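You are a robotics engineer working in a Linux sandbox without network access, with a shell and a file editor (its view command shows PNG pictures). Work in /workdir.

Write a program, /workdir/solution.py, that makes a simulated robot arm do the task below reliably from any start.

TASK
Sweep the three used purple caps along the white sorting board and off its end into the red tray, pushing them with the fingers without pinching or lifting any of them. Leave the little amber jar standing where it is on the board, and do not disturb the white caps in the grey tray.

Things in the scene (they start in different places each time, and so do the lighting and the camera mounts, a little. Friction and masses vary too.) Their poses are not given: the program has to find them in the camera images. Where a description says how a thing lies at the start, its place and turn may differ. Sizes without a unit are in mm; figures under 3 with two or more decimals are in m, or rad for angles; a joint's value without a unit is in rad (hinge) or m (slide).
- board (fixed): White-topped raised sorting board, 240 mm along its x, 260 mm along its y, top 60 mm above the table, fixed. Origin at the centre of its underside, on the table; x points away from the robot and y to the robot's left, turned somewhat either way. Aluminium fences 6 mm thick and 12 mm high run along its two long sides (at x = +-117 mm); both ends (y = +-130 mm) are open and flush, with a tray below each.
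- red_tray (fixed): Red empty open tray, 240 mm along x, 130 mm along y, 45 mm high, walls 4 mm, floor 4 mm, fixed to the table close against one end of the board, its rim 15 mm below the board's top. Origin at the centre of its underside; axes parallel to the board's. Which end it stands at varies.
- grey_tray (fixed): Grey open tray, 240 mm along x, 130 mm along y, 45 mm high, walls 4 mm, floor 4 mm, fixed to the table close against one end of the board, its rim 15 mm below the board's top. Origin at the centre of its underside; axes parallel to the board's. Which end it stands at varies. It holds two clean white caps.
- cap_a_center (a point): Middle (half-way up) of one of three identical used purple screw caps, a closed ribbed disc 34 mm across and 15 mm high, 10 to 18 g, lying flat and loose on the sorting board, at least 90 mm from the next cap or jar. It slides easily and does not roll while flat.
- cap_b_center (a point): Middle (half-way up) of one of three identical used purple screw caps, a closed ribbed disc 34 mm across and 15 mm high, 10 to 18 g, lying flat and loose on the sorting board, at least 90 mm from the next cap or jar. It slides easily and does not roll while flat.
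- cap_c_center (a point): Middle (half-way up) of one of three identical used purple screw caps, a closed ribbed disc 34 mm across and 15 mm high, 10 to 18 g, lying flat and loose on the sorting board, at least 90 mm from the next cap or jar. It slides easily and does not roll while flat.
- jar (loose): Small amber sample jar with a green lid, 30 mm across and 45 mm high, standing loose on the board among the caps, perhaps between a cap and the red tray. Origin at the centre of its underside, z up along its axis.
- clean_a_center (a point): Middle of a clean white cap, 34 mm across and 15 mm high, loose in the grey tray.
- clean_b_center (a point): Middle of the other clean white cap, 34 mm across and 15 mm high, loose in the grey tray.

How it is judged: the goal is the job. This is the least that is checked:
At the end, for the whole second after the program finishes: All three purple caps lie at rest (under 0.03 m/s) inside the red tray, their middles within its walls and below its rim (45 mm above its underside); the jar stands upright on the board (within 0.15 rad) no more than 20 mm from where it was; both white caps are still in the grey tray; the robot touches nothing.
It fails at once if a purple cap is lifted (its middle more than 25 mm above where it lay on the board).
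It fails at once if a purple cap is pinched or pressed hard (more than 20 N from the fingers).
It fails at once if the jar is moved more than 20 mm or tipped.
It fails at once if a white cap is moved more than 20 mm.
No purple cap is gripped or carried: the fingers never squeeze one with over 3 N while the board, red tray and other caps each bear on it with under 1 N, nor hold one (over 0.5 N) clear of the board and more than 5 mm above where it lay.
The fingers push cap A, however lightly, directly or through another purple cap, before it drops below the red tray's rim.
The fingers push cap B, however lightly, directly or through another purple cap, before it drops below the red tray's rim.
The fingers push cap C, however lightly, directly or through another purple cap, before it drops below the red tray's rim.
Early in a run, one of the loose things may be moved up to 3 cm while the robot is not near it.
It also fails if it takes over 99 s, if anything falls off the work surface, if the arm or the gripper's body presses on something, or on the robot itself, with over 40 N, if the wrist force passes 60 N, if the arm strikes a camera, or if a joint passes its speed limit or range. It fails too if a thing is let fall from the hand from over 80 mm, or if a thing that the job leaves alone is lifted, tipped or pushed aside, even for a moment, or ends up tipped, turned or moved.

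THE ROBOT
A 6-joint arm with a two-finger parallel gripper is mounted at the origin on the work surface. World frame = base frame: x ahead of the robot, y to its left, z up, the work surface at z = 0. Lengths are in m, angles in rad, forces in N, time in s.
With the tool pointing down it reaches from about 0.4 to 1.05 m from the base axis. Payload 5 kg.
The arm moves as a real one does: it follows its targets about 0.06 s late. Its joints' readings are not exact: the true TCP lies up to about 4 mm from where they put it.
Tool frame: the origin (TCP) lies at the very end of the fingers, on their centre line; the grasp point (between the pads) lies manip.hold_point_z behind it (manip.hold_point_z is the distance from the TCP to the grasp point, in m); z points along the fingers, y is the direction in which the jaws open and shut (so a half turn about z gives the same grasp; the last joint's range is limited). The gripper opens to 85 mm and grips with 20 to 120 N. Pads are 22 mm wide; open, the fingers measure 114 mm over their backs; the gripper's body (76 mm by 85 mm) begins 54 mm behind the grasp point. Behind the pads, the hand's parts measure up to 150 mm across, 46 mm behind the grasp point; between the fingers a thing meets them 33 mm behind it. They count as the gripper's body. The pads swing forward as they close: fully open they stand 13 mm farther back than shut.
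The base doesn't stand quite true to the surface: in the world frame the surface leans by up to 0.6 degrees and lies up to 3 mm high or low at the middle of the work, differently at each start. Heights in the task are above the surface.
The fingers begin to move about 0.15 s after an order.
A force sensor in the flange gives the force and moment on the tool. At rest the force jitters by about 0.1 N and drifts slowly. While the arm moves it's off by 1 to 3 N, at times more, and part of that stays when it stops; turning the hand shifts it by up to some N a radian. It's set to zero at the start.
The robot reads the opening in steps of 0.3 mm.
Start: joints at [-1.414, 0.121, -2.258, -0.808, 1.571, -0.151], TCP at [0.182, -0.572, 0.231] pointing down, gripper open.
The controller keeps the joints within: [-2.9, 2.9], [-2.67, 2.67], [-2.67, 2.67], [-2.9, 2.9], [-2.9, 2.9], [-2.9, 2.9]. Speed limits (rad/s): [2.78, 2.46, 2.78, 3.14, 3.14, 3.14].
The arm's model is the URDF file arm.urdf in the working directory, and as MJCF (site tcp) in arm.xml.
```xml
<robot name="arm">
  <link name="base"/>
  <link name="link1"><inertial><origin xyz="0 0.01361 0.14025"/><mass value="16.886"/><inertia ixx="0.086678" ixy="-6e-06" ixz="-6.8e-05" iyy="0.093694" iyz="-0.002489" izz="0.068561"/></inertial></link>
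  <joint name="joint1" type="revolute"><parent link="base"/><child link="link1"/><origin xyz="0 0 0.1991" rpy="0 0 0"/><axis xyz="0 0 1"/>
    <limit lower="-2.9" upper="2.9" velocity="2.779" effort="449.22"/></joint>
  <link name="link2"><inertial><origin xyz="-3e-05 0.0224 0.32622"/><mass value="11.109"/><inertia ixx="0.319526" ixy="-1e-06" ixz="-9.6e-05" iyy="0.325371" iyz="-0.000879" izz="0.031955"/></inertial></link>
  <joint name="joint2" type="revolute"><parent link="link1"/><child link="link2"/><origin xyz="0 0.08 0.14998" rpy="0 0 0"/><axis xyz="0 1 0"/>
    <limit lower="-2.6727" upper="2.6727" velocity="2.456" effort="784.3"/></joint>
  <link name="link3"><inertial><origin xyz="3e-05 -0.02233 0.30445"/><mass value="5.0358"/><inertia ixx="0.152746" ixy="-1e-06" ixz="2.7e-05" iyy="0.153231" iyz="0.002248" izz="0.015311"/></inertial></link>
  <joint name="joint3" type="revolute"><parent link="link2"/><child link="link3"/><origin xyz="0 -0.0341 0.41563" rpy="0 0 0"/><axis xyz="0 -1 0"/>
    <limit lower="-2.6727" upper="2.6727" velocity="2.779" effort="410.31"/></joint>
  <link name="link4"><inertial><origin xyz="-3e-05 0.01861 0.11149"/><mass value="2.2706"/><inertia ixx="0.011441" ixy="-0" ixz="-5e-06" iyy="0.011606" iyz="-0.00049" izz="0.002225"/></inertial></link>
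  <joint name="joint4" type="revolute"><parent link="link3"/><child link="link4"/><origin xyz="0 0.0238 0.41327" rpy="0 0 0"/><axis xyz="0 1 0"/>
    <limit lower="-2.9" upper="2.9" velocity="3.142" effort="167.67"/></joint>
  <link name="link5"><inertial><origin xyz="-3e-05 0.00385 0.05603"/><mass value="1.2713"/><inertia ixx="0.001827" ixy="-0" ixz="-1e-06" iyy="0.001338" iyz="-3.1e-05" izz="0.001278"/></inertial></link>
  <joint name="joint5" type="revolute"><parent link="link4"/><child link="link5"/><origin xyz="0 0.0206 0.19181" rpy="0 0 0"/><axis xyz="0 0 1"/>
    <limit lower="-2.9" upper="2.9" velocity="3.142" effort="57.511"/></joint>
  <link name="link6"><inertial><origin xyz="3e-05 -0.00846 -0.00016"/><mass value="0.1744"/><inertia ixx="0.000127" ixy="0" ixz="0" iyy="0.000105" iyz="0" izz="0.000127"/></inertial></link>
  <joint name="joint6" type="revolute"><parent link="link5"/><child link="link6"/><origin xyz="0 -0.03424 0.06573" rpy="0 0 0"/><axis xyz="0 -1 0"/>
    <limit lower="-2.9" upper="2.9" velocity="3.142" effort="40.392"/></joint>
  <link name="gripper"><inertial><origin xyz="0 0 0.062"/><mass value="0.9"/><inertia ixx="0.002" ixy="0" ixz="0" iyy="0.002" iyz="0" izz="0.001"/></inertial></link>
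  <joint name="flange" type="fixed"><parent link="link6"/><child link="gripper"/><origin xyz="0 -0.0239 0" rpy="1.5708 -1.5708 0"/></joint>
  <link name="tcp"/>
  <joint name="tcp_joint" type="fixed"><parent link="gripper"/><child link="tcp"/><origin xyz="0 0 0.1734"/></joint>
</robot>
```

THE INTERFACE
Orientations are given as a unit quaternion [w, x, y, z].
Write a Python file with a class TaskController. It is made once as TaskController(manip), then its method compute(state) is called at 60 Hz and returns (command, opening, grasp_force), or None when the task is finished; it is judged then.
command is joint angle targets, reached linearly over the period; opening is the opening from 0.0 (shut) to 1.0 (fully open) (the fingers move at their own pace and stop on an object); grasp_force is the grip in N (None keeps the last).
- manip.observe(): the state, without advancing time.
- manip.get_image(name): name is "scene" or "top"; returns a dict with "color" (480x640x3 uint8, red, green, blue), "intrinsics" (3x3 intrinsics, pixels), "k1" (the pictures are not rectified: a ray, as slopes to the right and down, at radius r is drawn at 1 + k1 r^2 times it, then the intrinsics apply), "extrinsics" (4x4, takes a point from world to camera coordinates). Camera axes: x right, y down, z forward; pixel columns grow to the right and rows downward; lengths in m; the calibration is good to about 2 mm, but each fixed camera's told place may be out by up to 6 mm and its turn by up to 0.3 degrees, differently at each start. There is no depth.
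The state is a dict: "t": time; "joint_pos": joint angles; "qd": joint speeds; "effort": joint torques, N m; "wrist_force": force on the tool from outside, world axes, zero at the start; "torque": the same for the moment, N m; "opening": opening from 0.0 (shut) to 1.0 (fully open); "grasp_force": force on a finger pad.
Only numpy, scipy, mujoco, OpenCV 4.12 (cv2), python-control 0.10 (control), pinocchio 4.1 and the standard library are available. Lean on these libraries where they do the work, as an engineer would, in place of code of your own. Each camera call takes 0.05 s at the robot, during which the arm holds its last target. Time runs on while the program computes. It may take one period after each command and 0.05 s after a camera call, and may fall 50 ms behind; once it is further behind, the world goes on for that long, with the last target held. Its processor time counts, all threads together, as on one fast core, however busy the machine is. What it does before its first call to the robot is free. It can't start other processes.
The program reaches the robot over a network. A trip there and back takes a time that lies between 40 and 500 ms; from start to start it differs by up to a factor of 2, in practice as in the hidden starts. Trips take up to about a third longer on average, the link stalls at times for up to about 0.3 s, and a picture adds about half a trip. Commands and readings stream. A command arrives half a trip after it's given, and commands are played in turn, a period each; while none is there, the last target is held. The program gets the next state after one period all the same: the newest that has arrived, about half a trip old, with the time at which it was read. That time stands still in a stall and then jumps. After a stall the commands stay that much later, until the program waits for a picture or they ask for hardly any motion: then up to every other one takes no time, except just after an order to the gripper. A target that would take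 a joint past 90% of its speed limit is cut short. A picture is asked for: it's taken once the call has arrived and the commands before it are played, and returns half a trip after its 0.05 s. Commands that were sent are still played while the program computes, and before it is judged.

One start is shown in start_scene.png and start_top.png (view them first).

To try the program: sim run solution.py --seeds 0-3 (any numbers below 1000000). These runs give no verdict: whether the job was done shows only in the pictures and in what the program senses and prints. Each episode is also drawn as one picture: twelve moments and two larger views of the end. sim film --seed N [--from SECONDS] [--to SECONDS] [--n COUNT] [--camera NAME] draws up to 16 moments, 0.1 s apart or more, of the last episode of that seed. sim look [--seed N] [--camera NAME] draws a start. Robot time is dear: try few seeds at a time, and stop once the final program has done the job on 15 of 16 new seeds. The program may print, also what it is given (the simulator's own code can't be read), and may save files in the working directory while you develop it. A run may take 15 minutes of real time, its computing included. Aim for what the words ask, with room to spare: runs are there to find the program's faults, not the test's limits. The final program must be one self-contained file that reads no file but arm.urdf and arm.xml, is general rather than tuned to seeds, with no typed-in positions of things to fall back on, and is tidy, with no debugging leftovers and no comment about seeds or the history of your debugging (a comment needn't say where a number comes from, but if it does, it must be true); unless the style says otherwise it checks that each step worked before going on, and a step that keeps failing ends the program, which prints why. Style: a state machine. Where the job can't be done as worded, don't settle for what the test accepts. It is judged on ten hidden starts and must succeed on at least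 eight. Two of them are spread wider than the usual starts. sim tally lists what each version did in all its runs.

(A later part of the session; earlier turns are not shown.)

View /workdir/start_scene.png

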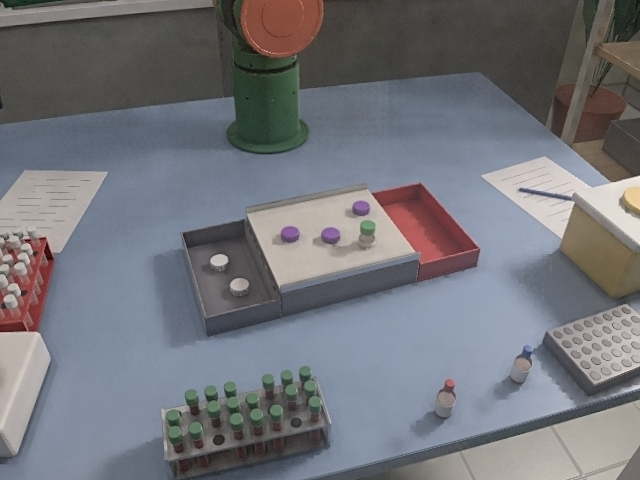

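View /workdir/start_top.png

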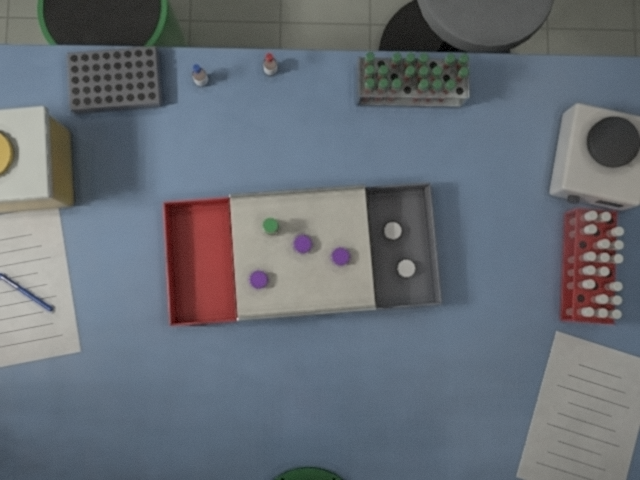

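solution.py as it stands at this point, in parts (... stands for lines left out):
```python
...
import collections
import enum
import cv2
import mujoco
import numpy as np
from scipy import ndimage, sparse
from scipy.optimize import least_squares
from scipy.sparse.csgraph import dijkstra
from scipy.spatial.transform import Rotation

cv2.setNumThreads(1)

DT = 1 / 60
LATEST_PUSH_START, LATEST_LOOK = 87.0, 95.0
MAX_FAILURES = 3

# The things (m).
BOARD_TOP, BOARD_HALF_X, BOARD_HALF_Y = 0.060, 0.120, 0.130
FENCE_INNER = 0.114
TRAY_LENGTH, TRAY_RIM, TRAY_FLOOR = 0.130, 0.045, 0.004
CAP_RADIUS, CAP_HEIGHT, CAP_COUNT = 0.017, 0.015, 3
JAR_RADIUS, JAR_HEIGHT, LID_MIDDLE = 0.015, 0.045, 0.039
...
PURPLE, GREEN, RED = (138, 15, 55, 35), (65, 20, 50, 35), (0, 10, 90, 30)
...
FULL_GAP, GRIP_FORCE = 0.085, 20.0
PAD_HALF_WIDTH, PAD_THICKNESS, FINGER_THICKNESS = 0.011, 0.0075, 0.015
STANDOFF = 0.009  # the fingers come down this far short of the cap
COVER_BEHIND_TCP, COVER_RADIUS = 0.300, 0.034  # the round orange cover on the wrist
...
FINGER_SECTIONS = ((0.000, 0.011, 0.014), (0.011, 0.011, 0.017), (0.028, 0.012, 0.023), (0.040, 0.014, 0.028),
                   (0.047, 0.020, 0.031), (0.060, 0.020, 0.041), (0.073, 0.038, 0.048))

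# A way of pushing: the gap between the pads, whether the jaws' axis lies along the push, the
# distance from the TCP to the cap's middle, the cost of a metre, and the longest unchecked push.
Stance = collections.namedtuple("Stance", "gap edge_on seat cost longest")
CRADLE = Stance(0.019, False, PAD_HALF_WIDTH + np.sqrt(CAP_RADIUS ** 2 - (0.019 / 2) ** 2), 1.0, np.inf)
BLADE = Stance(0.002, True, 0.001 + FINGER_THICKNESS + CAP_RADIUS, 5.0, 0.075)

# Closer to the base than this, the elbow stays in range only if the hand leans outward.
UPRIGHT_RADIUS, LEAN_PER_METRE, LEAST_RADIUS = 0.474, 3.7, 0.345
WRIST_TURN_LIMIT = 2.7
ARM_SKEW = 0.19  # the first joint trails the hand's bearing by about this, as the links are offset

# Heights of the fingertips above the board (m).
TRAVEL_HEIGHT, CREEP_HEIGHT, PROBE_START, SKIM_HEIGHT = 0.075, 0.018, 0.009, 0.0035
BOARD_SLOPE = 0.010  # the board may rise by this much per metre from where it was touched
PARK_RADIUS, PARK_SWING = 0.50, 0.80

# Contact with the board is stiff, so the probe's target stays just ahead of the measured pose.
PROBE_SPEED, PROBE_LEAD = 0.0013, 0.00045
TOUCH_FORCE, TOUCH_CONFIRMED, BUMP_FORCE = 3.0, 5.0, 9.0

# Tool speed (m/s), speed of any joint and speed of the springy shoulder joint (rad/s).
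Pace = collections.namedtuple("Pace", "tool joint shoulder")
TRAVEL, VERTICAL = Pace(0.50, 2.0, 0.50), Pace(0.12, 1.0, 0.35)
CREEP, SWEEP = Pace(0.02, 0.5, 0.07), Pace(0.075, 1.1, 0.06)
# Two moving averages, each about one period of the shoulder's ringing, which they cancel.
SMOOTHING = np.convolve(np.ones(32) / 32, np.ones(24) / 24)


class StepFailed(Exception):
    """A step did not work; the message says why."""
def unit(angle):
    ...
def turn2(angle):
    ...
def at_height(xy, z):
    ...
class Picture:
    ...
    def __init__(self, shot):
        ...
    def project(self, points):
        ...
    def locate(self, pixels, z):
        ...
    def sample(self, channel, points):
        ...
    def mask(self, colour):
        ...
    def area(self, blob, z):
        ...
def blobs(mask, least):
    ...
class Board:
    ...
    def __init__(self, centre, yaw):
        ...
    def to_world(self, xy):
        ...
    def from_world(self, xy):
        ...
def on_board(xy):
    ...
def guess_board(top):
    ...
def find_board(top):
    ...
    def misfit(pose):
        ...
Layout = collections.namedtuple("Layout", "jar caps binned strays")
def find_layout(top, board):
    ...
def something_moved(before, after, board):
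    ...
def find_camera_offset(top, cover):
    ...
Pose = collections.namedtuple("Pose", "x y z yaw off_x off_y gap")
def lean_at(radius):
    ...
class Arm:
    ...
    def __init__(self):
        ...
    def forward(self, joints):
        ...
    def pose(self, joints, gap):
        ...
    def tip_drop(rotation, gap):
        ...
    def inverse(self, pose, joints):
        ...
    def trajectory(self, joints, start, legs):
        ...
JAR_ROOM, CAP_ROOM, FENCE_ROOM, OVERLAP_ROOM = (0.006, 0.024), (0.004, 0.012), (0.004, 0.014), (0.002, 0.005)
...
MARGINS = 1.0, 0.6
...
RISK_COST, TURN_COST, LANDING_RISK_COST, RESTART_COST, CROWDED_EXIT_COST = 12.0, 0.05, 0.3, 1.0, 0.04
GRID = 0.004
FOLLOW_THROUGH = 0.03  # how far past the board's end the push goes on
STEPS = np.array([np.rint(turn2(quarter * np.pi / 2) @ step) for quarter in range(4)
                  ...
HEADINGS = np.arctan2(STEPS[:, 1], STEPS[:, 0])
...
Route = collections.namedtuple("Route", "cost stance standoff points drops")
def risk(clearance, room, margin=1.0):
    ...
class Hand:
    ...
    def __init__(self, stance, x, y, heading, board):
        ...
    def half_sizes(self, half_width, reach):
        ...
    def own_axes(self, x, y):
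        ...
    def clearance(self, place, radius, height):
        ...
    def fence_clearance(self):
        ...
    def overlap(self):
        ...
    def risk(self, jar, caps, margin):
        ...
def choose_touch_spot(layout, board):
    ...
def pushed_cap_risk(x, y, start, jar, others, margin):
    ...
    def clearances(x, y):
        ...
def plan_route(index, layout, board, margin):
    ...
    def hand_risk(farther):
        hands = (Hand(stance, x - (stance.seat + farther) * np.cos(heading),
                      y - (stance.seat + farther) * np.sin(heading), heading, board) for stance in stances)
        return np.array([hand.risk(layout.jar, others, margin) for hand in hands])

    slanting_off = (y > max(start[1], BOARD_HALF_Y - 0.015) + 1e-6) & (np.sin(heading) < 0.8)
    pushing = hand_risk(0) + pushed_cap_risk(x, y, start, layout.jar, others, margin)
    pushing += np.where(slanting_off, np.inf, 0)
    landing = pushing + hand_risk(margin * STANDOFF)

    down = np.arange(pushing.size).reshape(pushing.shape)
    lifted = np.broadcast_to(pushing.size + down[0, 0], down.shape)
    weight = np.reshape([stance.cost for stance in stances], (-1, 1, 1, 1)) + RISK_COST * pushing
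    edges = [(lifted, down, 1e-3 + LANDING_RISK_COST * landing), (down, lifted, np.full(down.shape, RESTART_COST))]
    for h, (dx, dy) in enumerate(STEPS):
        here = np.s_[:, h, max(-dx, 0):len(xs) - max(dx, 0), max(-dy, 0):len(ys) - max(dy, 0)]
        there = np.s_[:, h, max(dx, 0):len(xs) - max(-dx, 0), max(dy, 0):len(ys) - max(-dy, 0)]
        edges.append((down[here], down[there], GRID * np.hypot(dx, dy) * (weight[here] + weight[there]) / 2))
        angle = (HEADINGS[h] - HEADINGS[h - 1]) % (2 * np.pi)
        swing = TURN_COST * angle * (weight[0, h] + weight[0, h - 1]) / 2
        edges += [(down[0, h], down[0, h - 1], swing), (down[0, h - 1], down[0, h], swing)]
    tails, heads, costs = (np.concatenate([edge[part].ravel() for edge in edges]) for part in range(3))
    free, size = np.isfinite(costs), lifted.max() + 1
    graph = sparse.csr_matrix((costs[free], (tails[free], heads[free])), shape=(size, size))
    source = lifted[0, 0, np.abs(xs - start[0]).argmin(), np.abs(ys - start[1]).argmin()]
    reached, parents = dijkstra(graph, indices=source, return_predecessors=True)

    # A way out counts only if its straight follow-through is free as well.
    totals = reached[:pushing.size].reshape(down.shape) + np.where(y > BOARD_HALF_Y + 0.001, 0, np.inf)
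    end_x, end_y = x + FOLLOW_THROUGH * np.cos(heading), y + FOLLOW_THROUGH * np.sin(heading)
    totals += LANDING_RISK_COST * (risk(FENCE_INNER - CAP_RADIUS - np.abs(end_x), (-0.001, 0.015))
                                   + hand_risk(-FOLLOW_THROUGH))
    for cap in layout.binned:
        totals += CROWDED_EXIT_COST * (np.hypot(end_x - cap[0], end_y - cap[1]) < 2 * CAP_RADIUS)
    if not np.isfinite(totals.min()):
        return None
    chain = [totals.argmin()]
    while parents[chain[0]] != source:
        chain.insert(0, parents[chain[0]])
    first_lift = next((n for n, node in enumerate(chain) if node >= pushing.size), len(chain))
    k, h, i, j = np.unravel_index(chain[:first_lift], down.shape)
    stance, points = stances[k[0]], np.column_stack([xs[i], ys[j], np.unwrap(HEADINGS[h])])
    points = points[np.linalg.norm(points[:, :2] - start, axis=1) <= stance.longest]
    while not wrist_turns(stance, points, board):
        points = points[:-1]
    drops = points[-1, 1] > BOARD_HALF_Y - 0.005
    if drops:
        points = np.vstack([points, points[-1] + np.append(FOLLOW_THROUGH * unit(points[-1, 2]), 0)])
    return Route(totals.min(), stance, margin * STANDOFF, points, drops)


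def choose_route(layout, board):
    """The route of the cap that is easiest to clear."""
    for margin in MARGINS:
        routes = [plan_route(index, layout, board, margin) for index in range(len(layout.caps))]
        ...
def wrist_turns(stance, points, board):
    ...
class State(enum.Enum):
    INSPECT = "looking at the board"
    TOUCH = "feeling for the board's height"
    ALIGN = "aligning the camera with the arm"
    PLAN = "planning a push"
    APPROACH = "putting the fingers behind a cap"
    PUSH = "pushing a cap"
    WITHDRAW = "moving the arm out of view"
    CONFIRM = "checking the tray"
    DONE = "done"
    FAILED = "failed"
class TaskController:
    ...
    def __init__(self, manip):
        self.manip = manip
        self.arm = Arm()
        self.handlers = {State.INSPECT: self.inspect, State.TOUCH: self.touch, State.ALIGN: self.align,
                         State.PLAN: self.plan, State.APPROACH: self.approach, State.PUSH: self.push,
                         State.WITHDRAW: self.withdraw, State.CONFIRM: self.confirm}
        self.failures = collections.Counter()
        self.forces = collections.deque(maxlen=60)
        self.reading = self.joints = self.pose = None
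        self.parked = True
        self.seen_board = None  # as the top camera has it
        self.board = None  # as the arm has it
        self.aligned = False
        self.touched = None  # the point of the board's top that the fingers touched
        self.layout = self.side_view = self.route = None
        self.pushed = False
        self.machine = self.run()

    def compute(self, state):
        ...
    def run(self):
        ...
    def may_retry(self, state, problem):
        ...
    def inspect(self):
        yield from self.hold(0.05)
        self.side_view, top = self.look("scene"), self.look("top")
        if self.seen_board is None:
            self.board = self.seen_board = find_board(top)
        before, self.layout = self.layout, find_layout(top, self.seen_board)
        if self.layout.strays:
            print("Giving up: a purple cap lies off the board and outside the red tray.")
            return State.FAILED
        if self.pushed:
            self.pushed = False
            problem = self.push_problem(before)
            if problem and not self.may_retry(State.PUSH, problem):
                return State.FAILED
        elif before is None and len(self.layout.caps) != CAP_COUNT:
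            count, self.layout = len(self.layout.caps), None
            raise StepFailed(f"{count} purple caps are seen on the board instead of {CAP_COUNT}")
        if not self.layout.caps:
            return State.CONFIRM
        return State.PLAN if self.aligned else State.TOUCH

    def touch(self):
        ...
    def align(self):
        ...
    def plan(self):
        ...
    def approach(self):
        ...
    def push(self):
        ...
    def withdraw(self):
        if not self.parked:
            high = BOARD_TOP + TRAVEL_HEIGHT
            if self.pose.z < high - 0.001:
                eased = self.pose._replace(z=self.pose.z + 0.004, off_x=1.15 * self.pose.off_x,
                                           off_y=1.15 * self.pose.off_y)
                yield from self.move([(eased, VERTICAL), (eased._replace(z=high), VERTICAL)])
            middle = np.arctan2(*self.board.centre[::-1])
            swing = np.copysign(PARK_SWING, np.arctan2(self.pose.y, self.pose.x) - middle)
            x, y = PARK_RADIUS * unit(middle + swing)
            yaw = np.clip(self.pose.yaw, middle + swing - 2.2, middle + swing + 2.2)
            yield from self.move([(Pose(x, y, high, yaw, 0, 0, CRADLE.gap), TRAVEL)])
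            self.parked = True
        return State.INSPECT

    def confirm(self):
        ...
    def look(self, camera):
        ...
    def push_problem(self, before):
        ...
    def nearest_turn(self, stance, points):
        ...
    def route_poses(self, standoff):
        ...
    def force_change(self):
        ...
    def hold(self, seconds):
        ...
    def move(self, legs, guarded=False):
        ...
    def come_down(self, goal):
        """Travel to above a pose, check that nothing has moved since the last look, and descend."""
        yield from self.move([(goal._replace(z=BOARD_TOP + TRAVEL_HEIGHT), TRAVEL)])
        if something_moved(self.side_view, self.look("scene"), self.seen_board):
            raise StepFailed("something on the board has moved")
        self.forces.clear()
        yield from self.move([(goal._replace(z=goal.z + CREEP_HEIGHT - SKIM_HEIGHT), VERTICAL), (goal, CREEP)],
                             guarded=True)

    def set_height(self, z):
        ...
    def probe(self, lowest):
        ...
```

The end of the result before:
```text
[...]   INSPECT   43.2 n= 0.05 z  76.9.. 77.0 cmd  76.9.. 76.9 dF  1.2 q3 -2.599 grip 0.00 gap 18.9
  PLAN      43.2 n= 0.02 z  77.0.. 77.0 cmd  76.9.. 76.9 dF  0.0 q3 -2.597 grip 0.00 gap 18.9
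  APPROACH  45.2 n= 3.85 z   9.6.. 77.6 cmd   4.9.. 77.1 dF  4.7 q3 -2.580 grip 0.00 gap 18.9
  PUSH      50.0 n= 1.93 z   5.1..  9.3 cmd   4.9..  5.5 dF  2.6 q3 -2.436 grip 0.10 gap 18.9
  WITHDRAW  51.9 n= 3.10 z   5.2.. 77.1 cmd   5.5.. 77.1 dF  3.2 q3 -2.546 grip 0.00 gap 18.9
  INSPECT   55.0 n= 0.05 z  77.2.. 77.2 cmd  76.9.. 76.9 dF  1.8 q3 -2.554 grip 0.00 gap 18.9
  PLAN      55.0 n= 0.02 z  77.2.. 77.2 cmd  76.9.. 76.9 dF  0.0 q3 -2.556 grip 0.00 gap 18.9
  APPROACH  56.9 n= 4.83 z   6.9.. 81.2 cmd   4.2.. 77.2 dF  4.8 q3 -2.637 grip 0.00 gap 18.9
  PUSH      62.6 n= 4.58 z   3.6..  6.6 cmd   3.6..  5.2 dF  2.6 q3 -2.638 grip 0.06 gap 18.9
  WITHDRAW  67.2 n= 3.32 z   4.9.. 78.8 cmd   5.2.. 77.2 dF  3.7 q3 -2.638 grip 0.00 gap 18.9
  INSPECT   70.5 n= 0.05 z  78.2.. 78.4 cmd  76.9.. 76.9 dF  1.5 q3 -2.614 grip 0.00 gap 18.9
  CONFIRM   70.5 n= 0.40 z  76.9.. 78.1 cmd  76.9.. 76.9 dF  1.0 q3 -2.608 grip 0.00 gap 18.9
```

```bash
cd /workdir; python - <<'E'
import pickle,cv2,numpy as np
o=[]
for id,(x,y),(u,v) in((47601,(350,220),(130,170)),(45060,(290,170),(215,200))):
    ims=pickle.load(open(f'dev/run_{id}.pkl','rb'))[1]
    t=[i for i in ims if i[0]=='top'][-1][3]['color'];s=[i for i in ims if i[0]=='scene'][-1][3]['color']
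    o.append(np.hstack([cv2.resize(a,None,fx=4,fy=4,interpolation=cv2.INTER_CUBIC) for a in(t[y:y+150,x:x+150],s[v:v+150,u:u+150])]))
cv2.imwrite('/tmp/a.png',np.vstack(o)[...,::-1])
E
```

View /tmp/a.png

View /workdir/pics/part_1_0.png

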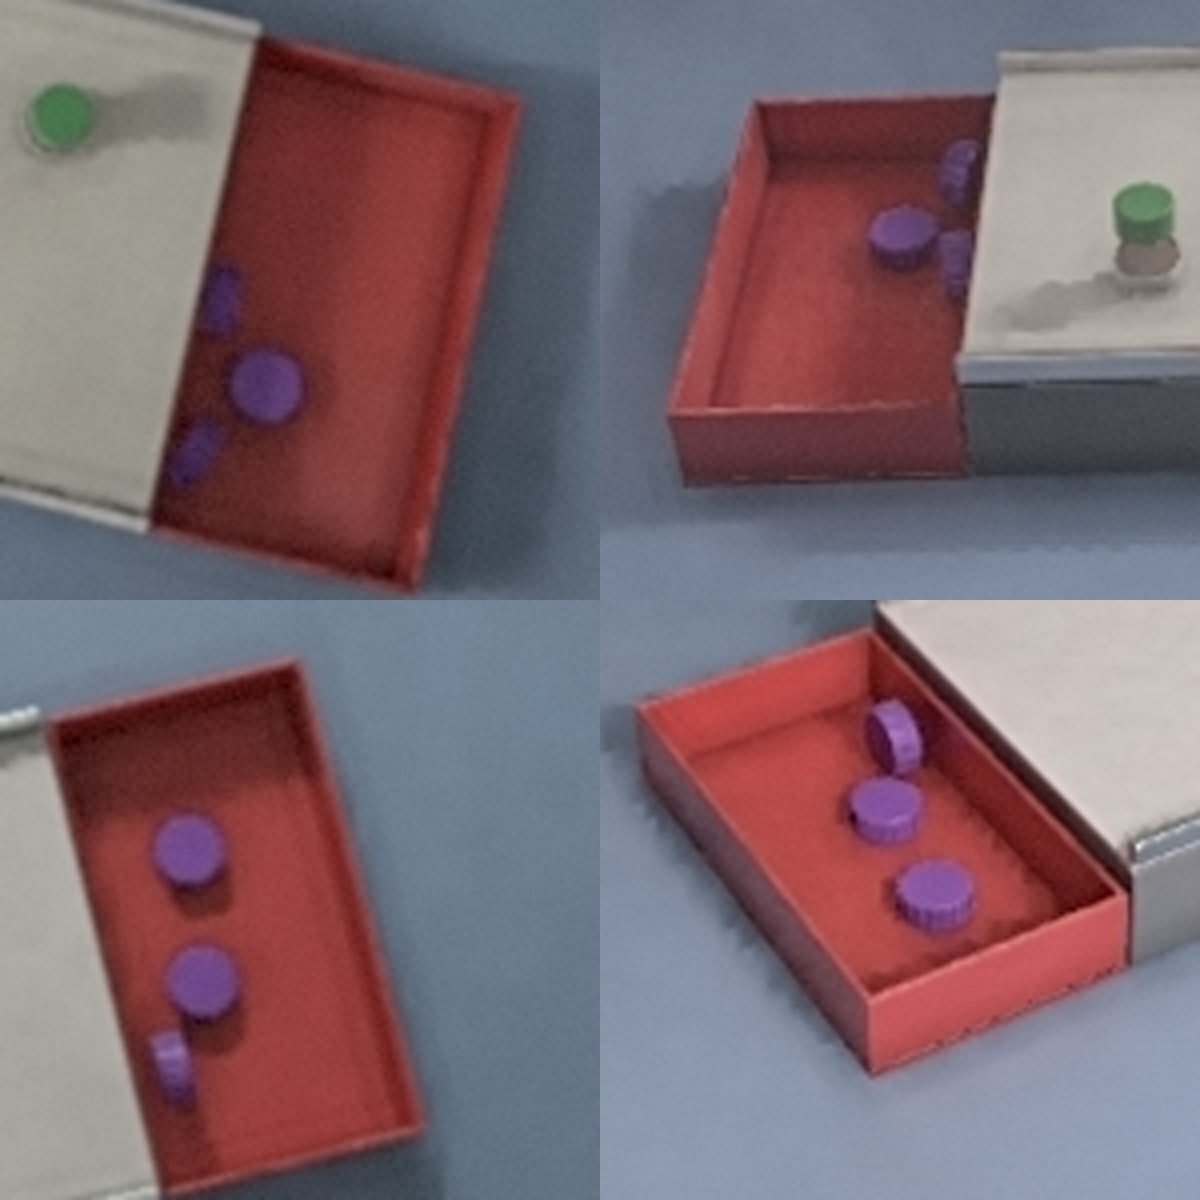

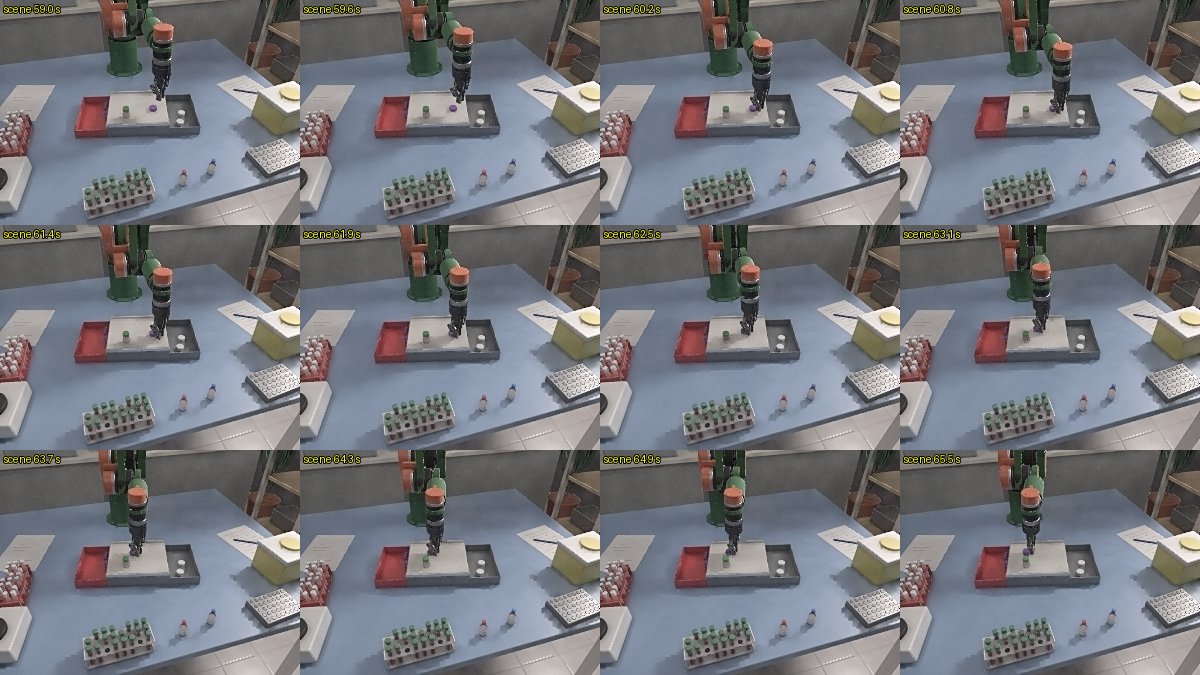

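```bash
cd /workdir; python - <<'E'
s=open('solution.py').read()
def rep(a,b,n=1):
    global s
    assert s.count(a)==n,(a,s.count(a)); s=s.replace(a,b)
def between(a,b,new):
    global s
    i=s.index(a);j=s.index(b,i);s=s[:i]+new+s[j:]
between("    while not wrist_turns(stance","    return Route(",'''    if points[-1, 1] > BOARD_HALF_Y - 0.005:
        points = np.vstack([points, points[-1] + np.append(FOLLOW_THROUGH * unit(points[-1, 2]), 0)])
    while not wrist_turns(stance, points, board):
        points = points[:-1]
''')
rep("STANDOFF, points, drops)","STANDOFF, points, points[-1, 1] > BOARD_HALF_Y)")
rep("0.0013, 0.00045","0.0018, 0.00065")
rep("3.0, 5.0, 9.0","3.0, 5.0, 12.0")
rep("0.50, 0.80","0.50, 0.70")
rep("Pace(0.075, 1.1, 0.06)","Pace(0.09, 1.3, 0.08)")
between("            high = BOARD_TOP + TRAVEL_HEIGHT\n","            self.parked = True",'''            high = BOARD_TOP + TRAVEL_HEIGHT
            x, y, z, yaw, off_x, off_y, gap = self.pose
            eased = Pose(x, y, z + 0.004, yaw, 1.15 * off_x, 1.15 * off_y, gap)  # clear of the cap
            middle = np.arctan2(*self.board.centre[::-1])
            bearing = middle + np.copysign(PARK_SWING, np.arctan2(y, x) - middle)
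            park = Pose(*PARK_RADIUS * unit(bearing), high, np.clip(yaw, bearing - 2.2, bearing + 2.2), 0, 0, CRADLE.gap)
            yield from self.move([(eased, VERTICAL), (eased._replace(z=high), VERTICAL), (park, TRAVEL)])
''')
rep('''        self.side_view, top = self.look("scene"), self.look("top")
''','''        self.side_view = self.look("scene") if self.reading["t"] < WATCH_UNTIL else None
        top = self.look("top")
''')
rep('''        if something_moved(self''','''        if self.side_view and something_moved(self''')
rep("MAX_FAILURES = 3","WATCH_UNTIL = 40.0  # things may be moved early in a run, so until then each descent gets a last check\nMAX_FAILURES = 3")
open('solution.py','w').write(s)
import pickle,numpy as np
for id in(47601,45060):
    log=pickle.load(open(f'dev/run_{id}.pkl','rb'))[0];t=np.array([r[0] for r in log]);d=np.diff(t)
    print([(round(t[i],1),round(d[i],2),log[i][1]) for i in np.flatnonzero(d>.1)])
E
cat solution.py dev/tail.py > dev/logged.py; sed 's/CAP_RADIUS, 5.0, 0.075)/CAP_RADIUS, 0.2, 0.075)/' dev/logged.py > dev/blade.py; sim run dev/blade.py --seeds 3;  sim run dev/logged.py --seeds 4,5,7
```

```text
[(np.float64(0.0), np.float64(1.1), 'TOUCH'), (np.float64(3.1), np.float64(0.64), 'TOUCH'), (np.float64(18.0), np.float64(0.62), 'ALIGN'), (np.float64(22.3), np.float64(1.73), 'PLAN'), (np.float64(24.1), np.float64(0.23), 'APPROACH'), (np.float64(25.8), np.float64(0.63), 'APPROACH'), (np.float64(26.9), np.float64(0.21), 'APPROACH'), (np.float64(28.4), np.float64(0.24), 'APPROACH'), (np.float64(30.2), np.float64(0.15), 'PUSH'), (np.float64(31.8), np.float64(0.13), 'PUSH'), (np.float64(38.4), np.float64(1.52), 'PLAN'), (np.float64(42.0), np.float64(0.63), 'APPROACH'), (np.float64(43.9), np.float64(0.1), 'APPROACH'), (np.float64(50.7), np.float64(0.11), 'PUSH'), (np.float64(54.7), np.float64(1.38), 'PLAN'), (np.float64(58.0), np.float64(0.63), 'APPROACH'), (np.float64(65.6), np.float64(0.18), 'PUSH'), (np.float64(70.6), np.float64(1.22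), 'CONFIRM')]
[(np.float64(0.0), np.float64(1.42), 'TOUCH'), (np.float64(4.3), np.float64(0.88), 'TOUCH'), (np.float64(25.7), np.float64(0.82), 'ALIGN'), (np.float64(30.3), np.float64(2.16), 'PLAN'), (np.float64(34.5), np.float64(0.91), 'APPROACH'), (np.float64(39.8), np.float64(0.11), 'PUSH'), (np.float64(43.2), np.float64(2.0), 'PLAN'), (np.float64(46.8), np.float64(0.86), 'APPROACH'), (np.float64(55.0), np.float64(1.83), 'PLAN'), (np.float64(59.0), np.float64(0.86), 'APPROACH'), (np.float64(70.5), np.float64(1.74), 'CONFIRM')]
seed 3: ran (91.04 s, 1.76 s of it while the program computed)
  peaks (forces smoothed over 0.04 s; joint_speed as a share of its limit): {'wrist_N': 16.96, 'joint_speed': 0.54}
  printed:
    0.0 INSPECT jar [53, -65] caps [[-64, 48], [-29, -51], [22, 38]] bin []
    19.1 ALIGN board [487, 55] 3.18 off [-2.2 -1.6] touch [413.7 -44.4  53.6] id 23035
    22.2 INSPECT jar [53, -65] caps [[-64, 48], [-29, -51], [22, 37]] bin []
    22.3 PLAN cost 0.02 blade True so 0.0090 [[-64, 48, 90], [-64, 120, 90]]
    32.3 INSPECT jar [53, -65] caps [[-63, 121], [-29, -52], [22, 37]] bin []
    32.3 PLAN cost 0.00 blade True so 0.0090 [[-63, 121, 90], [-63, 163, 90]]
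    41.8 INSPECT jar [53, -65] caps [[-29, -51], [22, 37]] bin [[-64, 207]]
    41.8 PLAN cost 0.03 blade True so 0.0090 [[22, 37, 63], [54, 101, 63]]
    51.8 INSPECT jar [53, -65] caps [[-29, -51], [54, 100]] bin [[-64, 207]]
    51.9 PLAN cost 0.01 blade True so 0.0090 [[54, 100, 90], [54, 162, 90]]
    61.1 INSPECT jar [53, -64] caps [[-29, -52]] bin [[-64, 207], [53, 171]]
    61.2 PLAN cost 0.04 blade True so 0.0090 [[-29, -52, 90], [-29, 20, 90]]
    70.2 INSPECT jar [53, -65] caps [[-28, 21]] bin [[-64, 207], [53, 171]]
    70.3 PLAN cost 0.02 blade True so 0.0090 [[-28, 21, 90], [-28, 93, 90]]
    79.2 INSPECT jar [53, -65] caps [[-27, 94]] bin [[-64, 207], [53, 172]]
    79.2 PLAN cost 0.01 blade True so 0.0090 [[-27, 94, 90], [-27, 164, 90]]
    87.7 INSPECT jar [53, -65] caps [] bin [[-28, 195], [-63, 206], [53, 171]]
    Done: the board is clear and 3 of 3 purple caps are seen at rest in the red tray.
seed 3 drawn, picture: /workdir/pics/film_9_3.png
1 run
seed 4: ran (57.12 s, 0.88 s of it while the program computed)
  peaks (forces smoothed over 0.04 s; joint_speed as a share of its limit): {'wrist_N': 36.89, 'joint_speed': 0.64}
  printed:
    0.0 INSPECT jar [47, 68] caps [[-61, -63], [4, -87], [-10, 91]] bin []
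    16.4 ALIGN board [561, -37] 2.93 off [-7.4  2. ] touch [ 602.9 -138.1   59.9] id 53978
    19.4 INSPECT jar [47, 68] caps [[-61, -63], [4, -87], [-10, 91]] bin []
    19.4 PLAN cost 0.21 blade False so 0.0090 [[-61, -63, 104], [-69, -31, 104], [-69, -31, 90], [-69, 163, 90]]
    32.1 INSPECT jar [47, 68] caps [[4, -87], [-10, 91]] bin [[-72, 170]]
    32.1 PLAN cost 0.23 blade True so 0.0090 [[-10, 91, 90], [-10, 165, 90]]
    42.1 INSPECT jar [47, 68] caps [[4, -87]] bin [[-72, 171], [-10, 216]]
    42.2 PLAN cost 0.26 blade False so 0.0090 [[4, -87, 117], [-16, -47, 117], [-16, -47, 104], [-44, 65, 104], [-44, 65, 90], [-44, 133, 90], [-44, 133, 76], [-37, 162, 76]]
    53.6 INSPECT jar [47, 68] caps [] bin [[-80, 180], [-9, 215], [-7, 181]]
    Done: the board is clear and 3 of 3 purple caps are seen at rest in the red tray.
seed 5: ran (60.42 s, 0.83 s of it while the program computed)
  peaks (forces smoothed over 0.04 s; joint_speed as a share of its limit): {'wrist_N': 24.69, 'joint_speed': 0.53}
  printed:
    0.0 INSPECT jar [-44, 68] caps [[51, -39], [23, -95], [-11, -19]] bin []
    17.9 ALIGN board [592, -26] 6.17 off [-3.2  0.5] touch [632.5  10.2  56.2] id 53289
    20.9 INSPECT jar [-44, 68] caps [[51, -39], [23, -95], [-11, -19]] bin []
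    21.0 PLAN cost 0.24 blade False so 0.0090 [[-11, -19, 34], [1, -11, 34], [1, -11, 45], [49, 37, 45], [49, 37, 56], [49, 37, 63], [49, 37, 76], [49, 37, 90], [49, 163, 90]]
    33.5 INSPECT jar [-44, 68] caps [[51, -39], [23, -95]] bin [[54, 167]]
    33.5 PLAN cost 0.26 blade False so 0.0090 [[51, -39, 124], [43, -27, 124], [43, -27, 117], [43, -27, 104], [43, -27, 90], [43, 85, 90], [43, 85, 104], [31, 133, 104], [31, 133, 117], [18, 160, 117]]
    46.0 INSPECT jar [-44, 68] caps [[23, -95]] bin [[59, 174], [15, 244]]
    46.1 PLAN cost 0.26 blade False so 0.0090 [[23, -95, 76], [47, 1, 76], [47, 1, 90], [47, 69, 90], [47, 69, 104], [24, 162, 104]]
    57.2 INSPECT jar [-44, 68] caps [] bin [[57, 174], [22, 163], [15, 244]]
    Done: the board is clear and 3 of 3 purple caps are seen at rest in the red tray.
seed 7: ran (62.87 s, 0.84 s of it while the program computed)
  peaks (forces smoothed over 0.04 s; joint_speed as a share of its limit): {'wrist_N': 8.85, 'joint_speed': 0.57}
  printed:
    0.0 INSPECT jar [-54, 62] caps [[-34, -64], [-35, 3], [19, 36]] bin []
    16.8 ALIGN board [488, 125] 3.01 off [-5.2 -3.2] touch [410.5 146.3  59.5] id 87439
    20.0 INSPECT jar [-54, 62] caps [[-34, -64], [-35, 3], [19, 37]] bin []
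    20.1 PLAN cost 0.31 blade False so 0.0090 [[19, 37, 104], [19, 37, 90], [19, 163, 90]]
    32.2 INSPECT jar [-54, 62] caps [[-34, -64], [-35, 3]] bin [[12, 158]]
    32.3 PLAN cost 0.28 blade False so 0.0090 [[-34, -64, 34], [2, -40, 34], [2, -40, 45], [6, -36, 45], [6, -36, 56], [14, -24, 56], [14, -24, 63], [30, 8, 63], [30, 8, 76], [46, 72, 76], [46, 72, 90], [46, 162, 90]]
    46.7 INSPECT jar [-54, 62] caps [[-35, 3]] bin [[-68, 190], [73, 218]]
    46.8 PLAN cost 1.06 blade False so 0.0090 [[-35, 3, 56], [-35, 3, 34], [-35, 3, 27], [-35, 3, 14], [-3, 11, 14], [-3, 11, 27], [-3, 11, 34], [9, 19, 34], [9, 19, 45], [37, 47, 45], [37, 47, 56], [37, 47, 63], [37, 47, 76], [41, 63, 76], [41, 63, 90], [41, 161, 90]]
    59.5 INSPECT jar [-54, 62] caps [] bin [[-68, 190], [33, 144], [73, 218]]
    Done: the board is clear and 3 of 3 purple caps are seen at rest in the red tray.
seed 4 drawn, picture: /workdir/pics/film_12_4.png
seed 5 drawn, picture: /workdir/pics/film_12_5.png
seed 7 drawn, picture: /workdir/pics/film_12_7.png
3 run
```

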